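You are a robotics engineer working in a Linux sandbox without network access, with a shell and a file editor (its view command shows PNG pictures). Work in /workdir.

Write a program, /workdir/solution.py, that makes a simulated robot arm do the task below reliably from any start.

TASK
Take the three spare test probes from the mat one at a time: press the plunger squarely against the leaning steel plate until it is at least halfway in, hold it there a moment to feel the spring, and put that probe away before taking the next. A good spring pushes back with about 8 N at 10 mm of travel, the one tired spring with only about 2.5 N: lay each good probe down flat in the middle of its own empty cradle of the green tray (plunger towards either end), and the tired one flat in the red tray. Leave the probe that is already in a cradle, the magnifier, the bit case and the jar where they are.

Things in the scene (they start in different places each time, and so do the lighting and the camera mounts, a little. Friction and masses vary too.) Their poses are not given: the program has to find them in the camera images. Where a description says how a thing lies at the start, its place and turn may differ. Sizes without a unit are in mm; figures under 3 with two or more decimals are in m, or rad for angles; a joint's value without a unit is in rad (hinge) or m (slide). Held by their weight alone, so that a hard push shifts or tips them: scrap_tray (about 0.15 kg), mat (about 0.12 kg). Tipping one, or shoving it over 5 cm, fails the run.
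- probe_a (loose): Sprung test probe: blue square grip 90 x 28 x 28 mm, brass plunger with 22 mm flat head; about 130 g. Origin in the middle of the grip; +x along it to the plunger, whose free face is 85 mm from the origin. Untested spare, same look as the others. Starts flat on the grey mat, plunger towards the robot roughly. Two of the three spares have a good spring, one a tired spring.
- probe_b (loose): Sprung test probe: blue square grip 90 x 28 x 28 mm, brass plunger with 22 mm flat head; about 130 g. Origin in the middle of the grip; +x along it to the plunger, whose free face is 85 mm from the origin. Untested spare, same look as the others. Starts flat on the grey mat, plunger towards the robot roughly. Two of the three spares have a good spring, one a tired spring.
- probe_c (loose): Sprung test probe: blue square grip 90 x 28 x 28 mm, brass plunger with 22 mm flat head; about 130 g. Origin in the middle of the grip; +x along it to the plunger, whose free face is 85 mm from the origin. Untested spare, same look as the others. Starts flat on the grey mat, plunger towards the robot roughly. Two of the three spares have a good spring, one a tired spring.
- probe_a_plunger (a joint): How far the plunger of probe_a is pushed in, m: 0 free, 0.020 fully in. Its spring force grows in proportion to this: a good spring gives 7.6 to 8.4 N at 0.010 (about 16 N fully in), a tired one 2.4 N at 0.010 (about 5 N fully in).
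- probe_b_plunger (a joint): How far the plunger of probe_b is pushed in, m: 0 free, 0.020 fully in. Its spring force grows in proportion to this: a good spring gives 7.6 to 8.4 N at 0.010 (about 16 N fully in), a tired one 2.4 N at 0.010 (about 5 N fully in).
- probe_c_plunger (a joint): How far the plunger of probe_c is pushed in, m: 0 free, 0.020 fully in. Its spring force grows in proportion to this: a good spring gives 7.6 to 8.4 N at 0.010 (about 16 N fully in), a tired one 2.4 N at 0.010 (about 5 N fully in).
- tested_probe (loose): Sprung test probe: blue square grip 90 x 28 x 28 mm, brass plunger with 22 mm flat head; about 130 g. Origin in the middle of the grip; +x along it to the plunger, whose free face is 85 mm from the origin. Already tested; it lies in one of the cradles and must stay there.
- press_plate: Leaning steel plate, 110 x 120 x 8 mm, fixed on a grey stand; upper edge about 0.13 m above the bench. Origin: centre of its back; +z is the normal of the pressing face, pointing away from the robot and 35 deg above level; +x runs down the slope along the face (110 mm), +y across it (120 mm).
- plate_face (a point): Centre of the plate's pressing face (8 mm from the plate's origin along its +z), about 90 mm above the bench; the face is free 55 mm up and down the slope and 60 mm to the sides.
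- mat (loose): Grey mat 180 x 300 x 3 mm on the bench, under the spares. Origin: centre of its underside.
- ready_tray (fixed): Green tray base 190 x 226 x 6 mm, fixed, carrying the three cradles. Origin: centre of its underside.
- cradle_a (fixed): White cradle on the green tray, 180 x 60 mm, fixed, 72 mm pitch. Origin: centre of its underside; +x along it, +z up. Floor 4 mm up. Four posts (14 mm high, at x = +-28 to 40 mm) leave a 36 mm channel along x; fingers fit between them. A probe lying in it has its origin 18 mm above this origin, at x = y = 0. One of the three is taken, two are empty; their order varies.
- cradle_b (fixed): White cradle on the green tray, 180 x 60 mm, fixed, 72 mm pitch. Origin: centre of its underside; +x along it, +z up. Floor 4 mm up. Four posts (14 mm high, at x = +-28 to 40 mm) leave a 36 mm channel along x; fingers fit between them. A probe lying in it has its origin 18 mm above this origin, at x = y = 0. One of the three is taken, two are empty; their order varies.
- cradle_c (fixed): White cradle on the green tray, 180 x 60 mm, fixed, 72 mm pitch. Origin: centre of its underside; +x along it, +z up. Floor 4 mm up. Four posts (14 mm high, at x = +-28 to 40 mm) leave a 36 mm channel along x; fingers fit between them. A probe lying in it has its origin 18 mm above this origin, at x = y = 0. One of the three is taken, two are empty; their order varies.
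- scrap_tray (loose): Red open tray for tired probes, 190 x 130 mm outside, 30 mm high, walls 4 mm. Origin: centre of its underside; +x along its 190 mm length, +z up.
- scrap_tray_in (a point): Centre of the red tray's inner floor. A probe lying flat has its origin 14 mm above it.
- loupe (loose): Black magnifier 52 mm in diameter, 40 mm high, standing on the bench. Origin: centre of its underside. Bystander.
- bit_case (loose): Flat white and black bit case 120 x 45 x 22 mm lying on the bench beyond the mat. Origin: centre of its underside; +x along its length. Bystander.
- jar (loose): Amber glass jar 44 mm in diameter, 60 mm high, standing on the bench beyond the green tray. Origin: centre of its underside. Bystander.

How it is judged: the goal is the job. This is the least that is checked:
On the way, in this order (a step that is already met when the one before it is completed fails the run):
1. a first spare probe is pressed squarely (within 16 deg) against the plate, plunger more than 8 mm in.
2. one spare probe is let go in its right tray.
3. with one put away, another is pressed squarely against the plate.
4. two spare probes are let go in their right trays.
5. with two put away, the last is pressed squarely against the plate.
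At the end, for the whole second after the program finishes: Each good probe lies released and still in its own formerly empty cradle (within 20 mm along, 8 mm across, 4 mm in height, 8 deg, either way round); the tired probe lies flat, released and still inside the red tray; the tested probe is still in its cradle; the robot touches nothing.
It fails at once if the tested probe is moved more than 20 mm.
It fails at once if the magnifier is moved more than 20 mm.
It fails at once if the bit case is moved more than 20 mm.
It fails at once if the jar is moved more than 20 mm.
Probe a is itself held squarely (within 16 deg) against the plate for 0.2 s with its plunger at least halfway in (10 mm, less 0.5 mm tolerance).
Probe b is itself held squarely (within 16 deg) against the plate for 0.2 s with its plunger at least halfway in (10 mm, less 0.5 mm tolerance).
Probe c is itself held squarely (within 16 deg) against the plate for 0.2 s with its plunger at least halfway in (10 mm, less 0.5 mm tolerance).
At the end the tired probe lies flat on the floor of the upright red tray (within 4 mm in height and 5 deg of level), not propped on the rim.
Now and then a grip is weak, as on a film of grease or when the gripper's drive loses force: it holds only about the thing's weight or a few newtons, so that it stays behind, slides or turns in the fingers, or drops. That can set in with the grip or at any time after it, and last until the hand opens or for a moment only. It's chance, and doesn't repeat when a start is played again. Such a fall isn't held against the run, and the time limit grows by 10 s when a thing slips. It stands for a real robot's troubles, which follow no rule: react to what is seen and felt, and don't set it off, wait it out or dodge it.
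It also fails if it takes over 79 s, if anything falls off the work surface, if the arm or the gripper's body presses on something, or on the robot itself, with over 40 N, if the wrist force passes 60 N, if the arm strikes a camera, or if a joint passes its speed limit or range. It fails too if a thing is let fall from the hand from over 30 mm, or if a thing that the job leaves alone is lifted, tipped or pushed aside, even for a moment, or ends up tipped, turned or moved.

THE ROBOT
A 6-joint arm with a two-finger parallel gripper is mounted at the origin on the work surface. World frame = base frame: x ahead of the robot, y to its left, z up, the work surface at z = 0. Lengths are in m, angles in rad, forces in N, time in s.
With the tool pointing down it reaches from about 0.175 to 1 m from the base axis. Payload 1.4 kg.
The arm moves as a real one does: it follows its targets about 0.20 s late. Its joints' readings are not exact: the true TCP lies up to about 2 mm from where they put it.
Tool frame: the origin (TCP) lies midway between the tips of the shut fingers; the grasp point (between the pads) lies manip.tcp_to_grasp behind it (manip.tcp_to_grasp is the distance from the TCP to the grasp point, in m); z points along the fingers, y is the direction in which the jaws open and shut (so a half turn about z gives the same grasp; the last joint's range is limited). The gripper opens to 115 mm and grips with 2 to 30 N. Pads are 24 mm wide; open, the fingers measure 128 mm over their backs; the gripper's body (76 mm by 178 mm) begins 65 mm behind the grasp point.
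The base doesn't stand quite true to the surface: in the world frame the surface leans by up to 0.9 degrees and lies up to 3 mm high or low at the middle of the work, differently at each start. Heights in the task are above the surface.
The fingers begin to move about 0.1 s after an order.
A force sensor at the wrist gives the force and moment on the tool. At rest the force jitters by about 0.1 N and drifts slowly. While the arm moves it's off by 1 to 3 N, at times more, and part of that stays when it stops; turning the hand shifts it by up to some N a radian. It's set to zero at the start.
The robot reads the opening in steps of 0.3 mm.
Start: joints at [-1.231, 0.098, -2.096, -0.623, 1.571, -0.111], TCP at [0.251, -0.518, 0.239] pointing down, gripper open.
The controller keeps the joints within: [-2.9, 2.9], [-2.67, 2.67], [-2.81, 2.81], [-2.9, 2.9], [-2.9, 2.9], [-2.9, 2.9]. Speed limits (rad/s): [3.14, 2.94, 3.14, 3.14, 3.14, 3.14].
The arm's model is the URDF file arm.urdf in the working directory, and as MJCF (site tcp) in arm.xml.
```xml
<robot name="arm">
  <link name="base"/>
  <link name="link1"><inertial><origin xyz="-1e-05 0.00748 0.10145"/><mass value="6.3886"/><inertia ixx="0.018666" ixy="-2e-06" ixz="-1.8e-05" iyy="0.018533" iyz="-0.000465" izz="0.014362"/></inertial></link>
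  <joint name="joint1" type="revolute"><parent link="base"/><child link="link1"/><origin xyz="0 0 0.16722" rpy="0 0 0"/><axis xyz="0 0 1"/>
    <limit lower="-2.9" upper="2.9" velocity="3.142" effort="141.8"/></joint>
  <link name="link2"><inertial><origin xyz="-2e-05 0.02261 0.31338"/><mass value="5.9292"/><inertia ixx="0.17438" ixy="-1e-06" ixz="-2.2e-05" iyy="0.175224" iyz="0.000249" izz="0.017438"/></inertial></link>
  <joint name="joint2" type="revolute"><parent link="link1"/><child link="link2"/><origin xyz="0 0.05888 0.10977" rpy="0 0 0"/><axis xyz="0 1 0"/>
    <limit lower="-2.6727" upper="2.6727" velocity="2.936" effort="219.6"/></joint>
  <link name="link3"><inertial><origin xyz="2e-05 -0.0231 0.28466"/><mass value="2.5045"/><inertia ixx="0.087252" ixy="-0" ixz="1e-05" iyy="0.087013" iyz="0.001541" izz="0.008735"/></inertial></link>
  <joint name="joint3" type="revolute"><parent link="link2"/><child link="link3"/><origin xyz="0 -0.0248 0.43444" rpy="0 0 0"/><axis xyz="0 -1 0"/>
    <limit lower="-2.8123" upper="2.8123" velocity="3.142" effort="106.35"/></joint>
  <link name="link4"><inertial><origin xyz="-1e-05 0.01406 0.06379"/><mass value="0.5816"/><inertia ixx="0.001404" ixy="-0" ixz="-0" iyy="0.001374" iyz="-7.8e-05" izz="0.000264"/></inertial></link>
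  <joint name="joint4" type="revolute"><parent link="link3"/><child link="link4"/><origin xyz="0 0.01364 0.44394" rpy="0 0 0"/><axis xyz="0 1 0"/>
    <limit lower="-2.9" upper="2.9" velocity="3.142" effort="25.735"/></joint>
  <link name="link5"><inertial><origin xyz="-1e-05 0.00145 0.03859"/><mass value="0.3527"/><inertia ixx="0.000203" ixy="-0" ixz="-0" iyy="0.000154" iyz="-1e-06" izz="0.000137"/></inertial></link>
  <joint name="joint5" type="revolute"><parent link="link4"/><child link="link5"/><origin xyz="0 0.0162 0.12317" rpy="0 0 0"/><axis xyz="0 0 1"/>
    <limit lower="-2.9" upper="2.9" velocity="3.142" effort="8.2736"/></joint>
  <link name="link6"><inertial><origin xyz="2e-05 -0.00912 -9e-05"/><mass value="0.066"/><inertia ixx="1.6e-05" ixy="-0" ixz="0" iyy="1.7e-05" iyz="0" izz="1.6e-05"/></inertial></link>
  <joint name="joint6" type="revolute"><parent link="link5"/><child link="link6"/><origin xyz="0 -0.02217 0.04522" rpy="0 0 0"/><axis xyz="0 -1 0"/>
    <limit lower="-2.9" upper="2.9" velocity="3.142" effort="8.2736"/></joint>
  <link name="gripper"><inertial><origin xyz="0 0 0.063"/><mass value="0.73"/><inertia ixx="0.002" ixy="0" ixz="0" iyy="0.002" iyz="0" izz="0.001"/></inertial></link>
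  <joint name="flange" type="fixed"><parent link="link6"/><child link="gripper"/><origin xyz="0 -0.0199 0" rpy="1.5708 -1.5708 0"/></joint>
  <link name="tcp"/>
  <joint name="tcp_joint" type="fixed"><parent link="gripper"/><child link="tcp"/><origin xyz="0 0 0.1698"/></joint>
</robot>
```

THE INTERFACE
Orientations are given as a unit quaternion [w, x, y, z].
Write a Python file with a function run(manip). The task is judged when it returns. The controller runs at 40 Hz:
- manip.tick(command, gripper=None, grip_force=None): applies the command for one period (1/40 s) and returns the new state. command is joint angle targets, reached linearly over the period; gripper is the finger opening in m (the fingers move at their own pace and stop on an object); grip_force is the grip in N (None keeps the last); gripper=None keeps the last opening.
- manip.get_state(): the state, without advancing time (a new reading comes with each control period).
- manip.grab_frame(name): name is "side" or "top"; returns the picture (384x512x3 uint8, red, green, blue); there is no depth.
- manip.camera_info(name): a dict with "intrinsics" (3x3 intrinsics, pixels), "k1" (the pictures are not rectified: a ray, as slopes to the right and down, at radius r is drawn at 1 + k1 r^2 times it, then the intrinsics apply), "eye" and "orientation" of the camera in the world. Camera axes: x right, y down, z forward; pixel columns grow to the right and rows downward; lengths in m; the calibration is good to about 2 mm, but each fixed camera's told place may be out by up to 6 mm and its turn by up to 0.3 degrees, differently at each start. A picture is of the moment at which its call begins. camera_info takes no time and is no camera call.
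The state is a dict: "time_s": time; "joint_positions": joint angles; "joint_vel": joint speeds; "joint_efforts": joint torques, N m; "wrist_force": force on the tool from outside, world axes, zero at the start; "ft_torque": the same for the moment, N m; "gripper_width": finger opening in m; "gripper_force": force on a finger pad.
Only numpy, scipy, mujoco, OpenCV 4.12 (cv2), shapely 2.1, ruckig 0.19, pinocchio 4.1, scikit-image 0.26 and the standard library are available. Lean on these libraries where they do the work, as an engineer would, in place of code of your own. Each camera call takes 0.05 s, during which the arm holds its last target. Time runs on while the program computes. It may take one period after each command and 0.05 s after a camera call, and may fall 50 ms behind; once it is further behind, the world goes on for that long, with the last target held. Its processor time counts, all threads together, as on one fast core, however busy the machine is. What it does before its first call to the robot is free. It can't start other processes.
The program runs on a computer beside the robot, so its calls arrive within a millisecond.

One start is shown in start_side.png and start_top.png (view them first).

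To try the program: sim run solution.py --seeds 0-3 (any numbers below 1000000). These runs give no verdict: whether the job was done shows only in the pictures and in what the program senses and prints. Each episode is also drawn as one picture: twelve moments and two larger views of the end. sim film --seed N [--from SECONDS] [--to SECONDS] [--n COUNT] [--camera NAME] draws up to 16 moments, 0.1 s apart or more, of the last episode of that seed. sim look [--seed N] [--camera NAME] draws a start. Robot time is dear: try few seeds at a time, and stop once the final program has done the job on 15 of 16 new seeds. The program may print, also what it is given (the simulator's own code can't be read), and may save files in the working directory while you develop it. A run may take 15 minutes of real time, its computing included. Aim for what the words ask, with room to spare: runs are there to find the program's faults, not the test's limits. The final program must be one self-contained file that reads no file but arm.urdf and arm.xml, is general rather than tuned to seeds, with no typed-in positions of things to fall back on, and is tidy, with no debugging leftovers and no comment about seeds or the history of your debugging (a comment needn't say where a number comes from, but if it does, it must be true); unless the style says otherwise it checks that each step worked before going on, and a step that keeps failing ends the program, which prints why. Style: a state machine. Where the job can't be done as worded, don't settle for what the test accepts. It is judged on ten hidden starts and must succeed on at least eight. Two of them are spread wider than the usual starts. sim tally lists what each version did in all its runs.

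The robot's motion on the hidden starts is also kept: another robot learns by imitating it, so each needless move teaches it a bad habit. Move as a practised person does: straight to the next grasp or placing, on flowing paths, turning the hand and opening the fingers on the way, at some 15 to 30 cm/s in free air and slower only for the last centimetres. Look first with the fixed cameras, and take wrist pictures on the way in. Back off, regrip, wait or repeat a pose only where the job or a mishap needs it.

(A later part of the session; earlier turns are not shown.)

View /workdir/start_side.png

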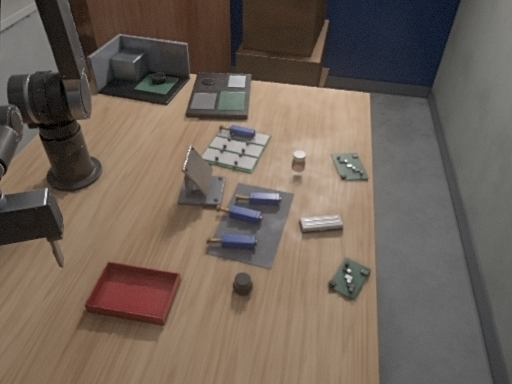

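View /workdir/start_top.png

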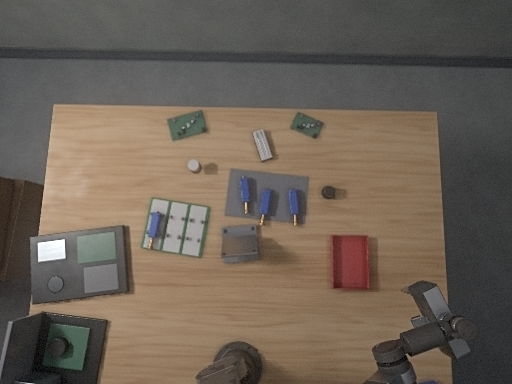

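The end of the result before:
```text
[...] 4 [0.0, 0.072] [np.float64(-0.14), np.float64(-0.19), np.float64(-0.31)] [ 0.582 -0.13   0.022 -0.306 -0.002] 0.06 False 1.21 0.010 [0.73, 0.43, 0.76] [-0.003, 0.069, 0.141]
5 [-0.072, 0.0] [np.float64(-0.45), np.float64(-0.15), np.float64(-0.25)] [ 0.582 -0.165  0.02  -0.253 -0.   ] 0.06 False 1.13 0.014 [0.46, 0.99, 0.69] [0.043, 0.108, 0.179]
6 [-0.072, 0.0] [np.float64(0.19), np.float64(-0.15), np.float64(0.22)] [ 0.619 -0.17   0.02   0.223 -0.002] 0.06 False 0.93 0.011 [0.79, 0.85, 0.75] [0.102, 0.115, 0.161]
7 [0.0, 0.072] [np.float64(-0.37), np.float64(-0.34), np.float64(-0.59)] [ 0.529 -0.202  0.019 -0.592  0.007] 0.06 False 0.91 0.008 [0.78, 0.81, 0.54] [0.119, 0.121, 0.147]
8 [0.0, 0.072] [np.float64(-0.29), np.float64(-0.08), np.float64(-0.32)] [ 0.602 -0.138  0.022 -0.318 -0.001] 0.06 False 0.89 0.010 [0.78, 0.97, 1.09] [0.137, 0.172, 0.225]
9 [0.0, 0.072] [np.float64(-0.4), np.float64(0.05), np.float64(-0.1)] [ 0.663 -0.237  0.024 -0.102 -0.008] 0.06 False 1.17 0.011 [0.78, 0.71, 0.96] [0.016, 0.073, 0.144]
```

```bash
cd /workdir; sim run exp.py --seeds 0-1
```

```text
seed 0: ran (36.5 s, 0.8 s of it while the program computed)
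  peaks (forces smoothed over 0.04 s; joint_speed as a share of its limit): {'wrist_N': 11.02, 'joint_speed': 0.5}
  printed:
    green tray 0.76 [0.622 0.278 0.   ]
    mat 0.93 [ 0.634 -0.062 -0.314]
    plate 0.93 [ 0.426 -0.022 -0.209]
    red tray 0.91 [ 0.374 -0.318  0.   ]
    probe 0.92 [ 0.626 -0.15  -0.524]
    probe 0.91 [ 0.67   0.042 -0.349]
    probe 0.9 [ 0.65  -0.054 -0.524]
    probe 0.88 [0.618 0.278 0.   ]
      fit tested probe [0.6178 0.2772 0.024  0.0601 0.    ] expl 0.98 view 1.00 warmth -0.66
       upd ('top', 'bench', 'tested probe') [-0.219 -0.052  0.061] 0.2
      fit spare 1 [ 0.6728  0.0462  0.017  -0.3813  0.    ] expl 0.97 view 1.00 warmth -0.74
       upd ('top', 'bench', 'spare 1') [ 1.154  0.734 -0.033] 0.2
      fit spare 2 [ 0.6525 -0.0505  0.017  -0.5964  0.    ] expl 0.97 view 1.00 warmth -0.77
       upd ('top', 'bench', 'spare 2') [ 0.967  0.673 -0.073] 0.3
      fit spare 3 [ 0.6282 -0.1483  0.017  -0.465   0.    ] expl 0.97 view 1.00 warmth -0.75
       upd ('top', 'bench', 'spare 3') [0.49  0.583 0.059] 0.2
      fit plate [ 0.4272 -0.0253  0.     -0.2357  0.    ] expl 0.26 view 1.00 warmth 0.05
       upd ('top', 'bench', 'plate') [-0.916  0.34  -0.026] 0.1
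      fit green tray [0.6186 0.2785 0.     0.0294 0.    ] expl 0.95 view 0.91 warmth 0.02
       upd ('top', 'bench', 'green tray') [ 0.154 -0.915  0.03 ] 0.1
      fit tested probe [0.6088 0.2925 0.024  0.0286 0.    ] expl 0.95 view 1.00 warmth -0.24
       upd ('side', 'bench', 'tested probe') [ 1.91   2.811 -0.017] 1.7
      fit spare 1 [ 0.6725  0.0418  0.017  -0.4355  0.    ] expl 0.90 view 1.00 warmth -0.38
       upd ('side', 'bench', 'spare 1') [-0.612 -1.477 -0.042] 1.7
      fit spare 2 [ 0.6516 -0.0546  0.017  -0.6023  0.    ] expl 0.94 view 1.00 warmth -0.29
       upd ('side', 'bench', 'spare 2') [-0.09  -1.204 -0.008] 1.2
      fit spare 3 [ 0.6252 -0.1502  0.017  -0.4744  0.    ] expl 0.95 view 1.00 warmth -0.42
       upd ('side', 'bench', 'spare 3') [ 0.654 -0.345 -0.009] 0.8
      fit plate [ 0.4247 -0.0281  0.     -0.2155  0.    ] expl 0.44 view 1.00 warmth 0.06
       upd ('side', 'bench', 'plate') [ 0.329 -0.451  0.016] 1.0
      fit green tray [0.6154 0.2744 0.     0.0343 0.    ] expl 0.91 view 0.85 warmth 0.04
       upd ('side', 'bench', 'green tray') [ 0.306 -0.337  0.003] 0.7
      fit red tray [ 0.3738 -0.3212  0.     -0.0841  0.    ] expl 0.96 view 1.00 warmth 0.78
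       upd ('top', 'bench', 'red tray') [-0.891 -0.041 -0.083] 0.3
      travel [np.float64(0.135)]
       upd ('held', 'bench', 'spare 3') [0. 0. 0.] 0.0
      travel [np.float64(0.023)]
      held side [ 0.0086 -0.0042  0.0758] expl 0.83 view 0.78 warmth -0.23
       upd ('side', 'bench', 'held') [-0.332  0.932 -0.087] 2.2
      held top [ 0.0076 -0.0008] expl 0.93 view 0.76 warmth -0.69
       upd ('top', 'bench', 'held') [-0.247  0.016 -0.   ] 0.3
      held side [ 0.0089 -0.0051  0.0736] expl 0.80 view 0.79 warmth -0.21
      press good onset -2.7 travel 13.6 push 10.62 misfit 0.22 [ 0.0003 -0.0009 -0.0022]
      7.2 s  spare 3: 10.6 N at 14 mm: good
       upd ('held', 'bench', 'plate', 'face offset') [0.003] 0.9
      travel [np.float64(-0.003), np.float64(-0.002), np.float64(-0.001), np.float64(-0.003), np.float64(-0.002), np.float64(-0.001)]
      touch above -0.5 mm
     10.4 s  spare 3: put away
      travel [np.float64(0.127)]
      fit spare 3 [0.6216 0.2035 0.024  0.0242 0.    ] expl 0.97 view 1.00 warmth -0.67
       upd ('held', 'bench', 'spare 1') [0. 0. 0.] 0.0
      travel [np.float64(0.023)]
      held side [ 0.0059 -0.006   0.0601] expl 0.84 view 0.78 warmth -0.20
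      held side [ 0.0049 -0.0071  0.0408] expl 0.81 view 0.79 warmth -0.19
     14.3 s  spare 1: the grip is not holding
      travel [np.float64(0.018)]
      touch above -0.0 mm
      fit spare 1 [ 0.6739  0.0473  0.017  -0.4334  0.    ] expl 0.91 view 0.99 warmth -0.37
       upd ('side', 'bench', 'spare 1') [-0.622  0.416 -0.033] 0.6
      travel [np.float64(0.123)]
       upd ('held', 'bench', 'spare 1') [0. 0. 0.] 0.0
      travel [np.float64(0.023)]
      held side [ 0.0068 -0.0056  0.044 ] expl 0.87 view 0.78 warmth -0.22
       upd ('side', 'bench', 'held') [-0.162  0.362 -0.05 ] 1.3
      held top [ 0.0061 -0.0002] expl 0.94 view 0.74 warmth -0.69
       upd ('top', 'bench', 'held') [-0.041 -0.088 -0.   ] 0.1
      held side [ 0.0051 -0.0058  0.0356] expl 0.81 view 0.79 warmth -0.22
      press good onset -3.2 travel 13.8 push 11.40 misfit 0.29 [-0.0017 -0.0002 -0.0084]
     22.2 s  spare 1: 11.4 N at 14 mm: good
       upd ('held', 'bench', 'plate', 'face offset') [0.003] 1.6
      travel [np.float64(0.003)]
      touch above -0.9 mm
     25.6 s  spare 1: put away
      travel [np.float64(0.119)]
      fit spare 1 [0.6169 0.3442 0.024  0.0581 0.    ] expl 0.98 view 1.00 warmth -0.62
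       upd ('held', 'bench', 'spare 2') [0. 0. 0.] 0.0
      travel [np.float64(0.023)]
      held side [ 0.0052 -0.0089 -0.022 ] expl 0.83 view 0.81 warmth -0.22
       upd ('side', 'bench', 'held') [-0.391 -0.777  0.027] 1.3
      held top [ 0.0037 -0.0006] expl 0.92 view 0.72 warmth -0.75
       upd ('top', 'bench', 'held') [-0.126 -0.354 -0.   ] 0.5
      held side [ 0.0047 -0.0075 -0.0085] expl 0.77 view 0.80 warmth -0.17
      held side [ 0.0041 -0.0088 -0.0406] expl 0.80 view 0.81 warmth -0.17
      press tired onset -1.5 travel 14.3 push 3.50 misfit 0.20 [-0.0011  0.0001 -0.0186]
     31.4 s  spare 2: 3.5 N at 14 mm: tired
       upd ('held', 'bench', 'plate', 'face offset') [0.002] 0.7
      travel [np.float64(0.001)]
      touch above 5.6 mm
     34.2 s  spare 2: put away
      fit spare 2 [ 0.3919 -0.329   0.018  -0.0278  0.    ] expl 0.60 view 0.24 warmth -0.39
      fit spare 2 [ 0.3918 -0.3265  0.018  -0.0726  0.    ] expl 0.91 view 1.00 warmth -0.43
    All three spares are tested and put away.
    log /workdir/logs/0.7439.pkl
seed 1: ran (86.82 s, 0.77 s of it while the program computed)
  peaks (forces smoothed over 0.04 s; joint_speed as a share of its limit): {'wrist_N': 11.58, 'joint_speed': 0.54}
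  printed:
    green tray 0.73 [0.522 0.322 0.087]
    mat 0.94 [ 0.65  -0.022  0.209]
    plate 0.92 [0.414 0.074 0.209]
    red tray 0.97 [ 0.358 -0.358  0.   ]
    probe 0.92 [ 0.654 -0.13   0.175]
    probe 0.91 [ 0.638 -0.018  0.175]
    probe 0.87 [0.662 0.058 0.   ]
    probe 0.87 [0.522 0.25  0.175]
      fit tested probe [0.5231 0.2511 0.024  0.0582 0.    ] expl 0.99 view 1.00 warmth -0.68
       upd ('top', 'bench', 'tested probe') [ 0.295  0.304 -0.117] 0.4
      fit spare 1 [0.6649 0.0587 0.017  0.0208 0.    ] expl 0.96 view 1.00 warmth -0.70
       upd ('top', 'bench', 'spare 1') [0.194 0.771 0.021] 0.1
      fit spare 2 [ 0.6382 -0.0194  0.017   0.1269  0.    ] expl 0.99 view 1.00 warmth -0.71
       upd ('top', 'bench', 'spare 2') [-0.374  0.058 -0.048] 0.2
      fit spare 3 [ 0.6539 -0.1295  0.017   0.2165  0.    ] expl 0.98 view 1.00 warmth -0.72
       upd ('top', 'bench', 'spare 3') [ 0.132 -0.022  0.042] 0.1
      fit plate [0.4134 0.0714 0.     0.2196 0.    ] expl 0.52 view 1.00 warmth 0.05
       upd ('top', 'bench', 'plate') [-0.721 -0.138  0.01 ] 0.1
      fit green tray [0.5251 0.3234 0.     0.0642 0.    ] expl 0.96 view 0.91 warmth 0.03
       upd ('top', 'bench', 'green tray') [ 0.367  0.835 -0.023] 0.1
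      fit tested probe [0.5291 0.259  0.024  0.0473 0.    ] expl 0.95 view 1.00 warmth -0.48
       upd ('side', 'bench', 'tested probe') [-2.183  1.24  -0.007] 1.1
      fit spare 1 [0.6681 0.0571 0.017  0.0397 0.    ] expl 0.90 view 1.00 warmth -0.57
       upd ('side', 'bench', 'spare 1') [-0.127 -0.73   0.012] 0.7
      fit spare 2 [ 0.6387 -0.0155  0.017   0.0971  0.    ] expl 0.88 view 1.00 warmth -0.53
       upd ('side', 'bench', 'spare 2') [ 0.627  0.774 -0.021] 1.1
      fit spare 3 [ 0.6537 -0.1252  0.017   0.1717  0.    ] expl 0.92 view 1.00 warmth -0.47
       upd ('side', 'bench', 'spare 3') [ 0.712  0.863 -0.033] 1.3
      fit plate [0.4174 0.0554 0.     0.2299 0.    ] expl 0.53 view 1.00 warmth 0.05
       upd ('side', 'bench', 'plate') [ 0.748 -3.825  0.007] 4.9
      fit green tray [0.53   0.3145 0.     0.0409 0.    ] expl 0.94 view 0.83 warmth 0.04
       upd ('side', 'bench', 'green tray') [-0.385 -1.721 -0.012] 2.2
      fit red tray [ 0.3601 -0.3543  0.      0.0072  0.    ] expl 0.97 view 1.00 warmth 0.94
       upd ('top', 'bench', 'red tray') [1.057 0.564 0.007] 0.1
      travel [np.float64(0.151)]
       upd ('held', 'bench', 'spare 3') [0. 0. 0.] 0.0
      travel [np.float64(0.025)]
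      held side [ 0.0076 -0.0057 -0.067 ] expl 0.92 view 0.78 warmth -0.36
       upd ('side', 'bench', 'held') [-0.421  0.604  0.066] 1.7
      held top [0.0027 0.0062] expl 0.93 view 0.72 warmth -0.71
       upd ('top', 'bench', 'held') [ 1.593 -1.276  0.003] 2.1
      held side [-0.0051 -0.0101  0.1163] expl 0.92 view 0.78 warmth -0.29
      held side [ 0.026  -0.0076  0.4847] expl 0.86 view 0.78 warmth -0.28
      press tired onset -4.7 travel 14.3 push 3.48 misfit 0.17 [ 0.0184 -0.0019  0.5518]
      7.4 s  spare 3: slid in the fingers while it was pressed
      travel [np.float64(0.015)]
      9.9 s  spare 3: the hand met something
      held side [ 0.0045 -0.0226  0.1333] expl 0.81 view 0.62 warmth -0.41
      held side [ 0.0273  0.0077 -1.2323] expl 0.74 view 0.83 warmth -0.59
       upd ('side', 'bench', 'held') [-0.724  4.714  1.593] 28.8
       upd ('side', 'bench', 'held') [0. 0. 0.] 0.0
      travel [np.float64(0.163)]
      touch above 5.2 mm
      fit spare 3 [ 0.6246 -0.1247  0.017   0.1707  0.    ] expl 0.92 view 0.93 warmth -0.52
      travel [np.float64(0.184)]
    red tray 0.97 [ 0.358 -0.362  0.   ]
      fit red tray [ 0.36   -0.3605  0.      0.0072  0.    ] expl 0.96 view 1.00 warmth 0.95
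       upd ('top', 'bench', 'red tray') [0.429 0.562 0.007] 0.1
    probe 0.92 [ 0.638 -0.026  0.175]
    probe 0.89 [ 0.626 -0.13   0.175]
    probe 0.89 [0.526 0.246 0.175]
    probe 0.86 [0.666 0.054 0.   ]
      fit spare 3 [ 0.6268 -0.1286  0.024   0.2228  0.    ] expl 0.97 view 1.00 warmth -0.71
       upd ('top', 'bench', 'spare 3') [0.391 0.202 0.049] 0.2
      fit spare 3 [ 0.6255 -0.1286  0.022   0.2224  0.0495] expl 0.88 view 1.00 warmth -0.48
       upd ('side', 'bench', 'spare 3') [ 0.448 -0.473 -0.033] 0.6
      travel [np.float64(0.137)]
       upd ('held', 'bench', 'spare 3') [0. 0. 0.] 0.0
      travel [np.float64(0.024)]
      held side [-0.0012 -0.0156 -0.0537] expl 0.92 view 0.82 warmth -0.30
       upd ('side', 'bench', 'held') [-0.203 -3.119  0.05 ] 3.4
      held top [0.0012 0.0016] expl 0.92 view 0.70 warmth -0.72
       upd ('top', 'bench', 'held') [ 0.454 -0.173  0.001] 1.1
      held side [-0.0045 -0.0146  0.0294] expl 0.92 view 0.81 warmth -0.30
      press tired onset -1.7 travel 15.1 push 3.81 misfit 0.24 [-0.0033  0.001   0.0831]
     23.8 s  spare 3: 3.8 N at 15 mm: tired
       upd ('held', 'bench', 'plate', 'face offset') [0.002] 0.5
      travel [np.float64(-0.003), np.float64(0.003)]
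      touch above 5.9 mm
     27.0 s  spare 3: put away
      travel [np.float64(0.122)]
      fit spare 3 [ 0.3775 -0.357   0.018   0.0256  0.    ] expl 0.96 view 1.00 warmth -0.63
       upd ('held', 'bench', 'spare 2') [0. 0. 0.] 0.0
      travel [np.float64(0.023)]
      held side [ 0.0019 -0.0062 -0.0349] expl 0.92 view 0.77 warmth -0.29
       upd ('side', 'bench', 'held') [ 0.997 -0.591  0.035] 1.6
      held top [0.0046 0.001 ] expl 0.92 view 0.71 warmth -0.71
       upd ('top', 'bench', 'held') [ 0.329 -0.009  0.001] 0.9
      held side [-0.0016 -0.0088  0.0886] expl 0.92 view 0.78 warmth -0.30
      press good onset -1.7 travel 14.2 push 11.55 misfit 0.19 [-0.0035 -0.0026  0.1235]
     33.0 s  spare 2: slid in the fingers while it was pressed
      travel [np.float64(-0.004), np.float64(-0.004), np.float64(-0.003), np.float64(-0.004), np.float64(-0.003), np.float64(-0.004)]
      touch above 2.5 mm
      fit spare 2 [ 0.645  -0.0136  0.017   0.1686  0.    ] expl 0.87 view 0.97 warmth -0.66
       upd ('side', 'bench', 'spare 2') [-2.027  0.802  0.033] 0.9
      travel [np.float64(0.129)]
       upd ('held', 'bench', 'spare 2') [0. 0. 0.] 0.0
      travel [np.float64(0.023)]
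      held side [ 0.0007 -0.0076 -0.0079] expl 0.92 view 0.78 warmth -0.27
       upd ('side', 'bench', 'held') [ 0.96  -1.294  0.008] 1.8
      held top [ 0.0048 -0.0002] expl 0.91 view 0.70 warmth -0.72
       upd ('top', 'bench', 'held') [ 0.045  0.39  -0.   ] 0.4
      held side [-0.0011 -0.0084  0.0972] expl 0.92 view 0.77 warmth -0.28
      press good onset -0.2 travel 14.1 push 11.79 misfit 0.26 [-0.0019 -0.0008  0.1051]
     41.2 s  spare 2: slid in the fingers while it was pressed
      travel [np.float64(-0.004), np.float64(-0.004), np.float64(-0.003), np.float64(-0.004), np.float64(-0.003), np.float64(-0.004)]
      touch above 2.8 mm
      fit spare 2 [ 0.6456 -0.0144  0.017   0.1763  0.    ] expl 0.86 view 0.97 warmth -0.68
       upd ('side', 'bench', 'spare 2') [-2.194  0.608  0.038] 0.9
      travel [np.float64(0.13)]
       upd ('held', 'bench', 'spare 2') [0. 0. 0.] 0.0
      travel [np.float64(0.023)]
      held side [-0.0008 -0.0088  0.0236] expl 0.92 view 0.78 warmth -0.26
       upd ('side', 'bench', 'held') [ 1.097 -1.785 -0.022] 2.5
      held top [0.0036 0.0003] expl 0.93 view 0.70 warmth -0.71
       upd ('top', 'bench', 'held') [0.169 0.236 0.   ] 0.5
      held side [-0.001  -0.0081  0.0791] expl 0.93 view 0.77 warmth -0.28
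      press good onset 0.0 travel 14.1 push 11.18 misfit 0.24 [-0.0003  0.0006  0.0555]
     49.4 s  spare 2: 11.2 N at 14 mm: good
       upd ('held', 'bench', 'plate', 'face offset') [0.] 0.0
      travel [np.float64(-0.003), np.float64(-0.003), np.float64(-0.004), np.float64(-0.003), np.float64(-0.004), np.float64(-0.003)]
      touch above 5.9 mm
     51.9 s  spare 2: put away
      travel [np.float64(0.123)]
      fit spare 2 [0.5243 0.3143 0.024  0.0494 0.    ] expl 0.99 view 1.00 warmth -0.67
       upd ('held', 'bench', 'spare 1') [0. 0. 0.] 0.0
      travel [np.float64(0.023)]
      held side [-0.005  -0.0109  0.0401] expl 0.94 view 0.79 warmth -0.21
       upd ('side', 'bench', 'held') [ 1.756 -2.844 -0.037] 4.3
       upd ('side', 'bench', 'held') [0. 0. 0.] 0.0
     56.1 s  spare 1: the grip is not holding
      travel [np.float64(0.007)]
      touch above -1.8 mm
      fit spare 1 [ 0.6793  0.0655  0.017  -0.0103  0.    ] expl 0.89 view 0.98 warmth -0.48
       upd ('side', 'bench', 'spare 1') [-4.062  0.864 -0.02 ] 1.4
      travel [np.float64(0.164)]
       upd ('held', 'bench', 'spare 1') [0. 0. 0.] 0.0
      travel [np.float64(0.023)]
     61.2 s  spare 1: lost from the fingers
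      fit spare 1 [ 0.679   0.068   0.017  -0.0323  0.    ] expl 0.88 view 1.00 warmth -0.47
       upd ('side', 'bench', 'spare 1') [-0.354  0.944 -0.018] 0.8
      travel [np.float64(0.164)]
       upd ('held', 'bench', 'spare 1') [0. 0. 0.] 0.0
      travel [np.float64(0.023)]
      held side [-0.0023 -0.0114  0.0831] expl 0.95 view 0.79 warmth -0.27
       upd ('side', 'bench', 'held') [ 0.954 -2.477 -0.078] 3.7
      held top [0.0057 0.0006] expl 0.92 view 0.72 warmth -0.71
       upd ('top', 'bench', 'held') [0.533 1.059 0.   ] 1.8
      held side [ 0.0012 -0.0091  0.0547] expl 0.92 view 0.78 warmth -0.34
      press good onset 2.3 travel 13.7 push 10.78 misfit 0.31 [ 0.0036  0.0023 -0.0284]
     66.3 s  spare 1: slid in the fingers while it was pressed
      travel [np.float64(-0.002), np.float64(-0.003), np.float64(-0.004), np.float64(-0.003), np.float64(-0.004), np.float64(-0.003)]
      touch above 3.2 mm
      fit spare 1 [0.667  0.0629 0.017  0.0016 0.    ] expl 0.88 view 0.98 warmth -0.54
       upd ('side', 'bench', 'spare 1') [ 0.031  0.623 -0.012] 0.5
      travel [np.float64(0.156)]
       upd ('held', 'bench', 'spare 1') [0. 0. 0.] 0.0
      travel [np.float64(0.023)]
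      held side [-0.0017 -0.0105  0.0764] expl 0.95 view 0.79 warmth -0.27
       upd ('side', 'bench', 'held') [ 0.99  -2.13  -0.071] 3.3
      held top [0.0048 0.0004] expl 0.92 view 0.71 warmth -0.72
       upd ('top', 'bench', 'held') [0.37  0.712 0.   ] 1.2
      held side [ 0.002  -0.0081  0.0431] expl 0.92 view 0.78 warmth -0.35
      press good onset 2.5 travel 13.8 push 10.78 misfit 0.30 [ 0.0036  0.0024 -0.0333]
     74.0 s  spare 1: slid in the fingers while it was pressed
      travel [np.float64(-0.003), np.float64(-0.003), np.float64(-0.003), np.float64(-0.003), np.float64(-0.004), np.float64(-0.002)]
      touch above 3.3 mm
      fit spare 1 [0.6669 0.0647 0.017  0.003  0.    ] expl 0.89 view 0.98 warmth -0.52
       upd ('side', 'bench', 'spare 1') [ 0.09   0.955 -0.011] 0.7
      travel [np.float64(0.157)]
       upd ('held', 'bench', 'spare 1') [0. 0. 0.] 0.0
      travel [np.float64(0.023)]
      held side [-0.0012 -0.0092  0.0754] expl 0.95 view 0.78 warmth -0.26
       upd ('side', 'bench', 'held') [ 1.157 -1.809 -0.07 ] 3.0
      held top [0.0055 0.0001] expl 0.92 view 0.71 warmth -0.74
       upd ('top', 'bench', 'held') [0.28  0.828 0.   ] 1.1
      held side [ 0.0029 -0.0076  0.0463] expl 0.91 view 0.77 warmth -0.34
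      press good onset 2.8 travel 14.0 push 11.02 misfit 0.21 [ 0.0041  0.0016 -0.0291]
     82.0 s  spare 1: slid in the fingers while it was pressed
      travel [np.float64(-0.003), np.float64(-0.003), np.float64(-0.003), np.float64(-0.002), np.float64(-0.004), np.float64(-0.003)]
      touch above 2.1 mm
      fit spare 1 [0.6666 0.0635 0.017  0.0012 0.    ] expl 0.89 view 0.98 warmth -0.54
       upd ('side', 'bench', 'spare 1') [ 0.229  0.748 -0.012] 0.6
    Stopped: spare 1 could not be handled in 5 tries
    log /workdir/logs/0.7540.pkl
seed 0 drawn, picture: /workdir/pics/film_14_0.png
seed 1 drawn, picture: /workdir/pics/film_14_1.png
2 run
```

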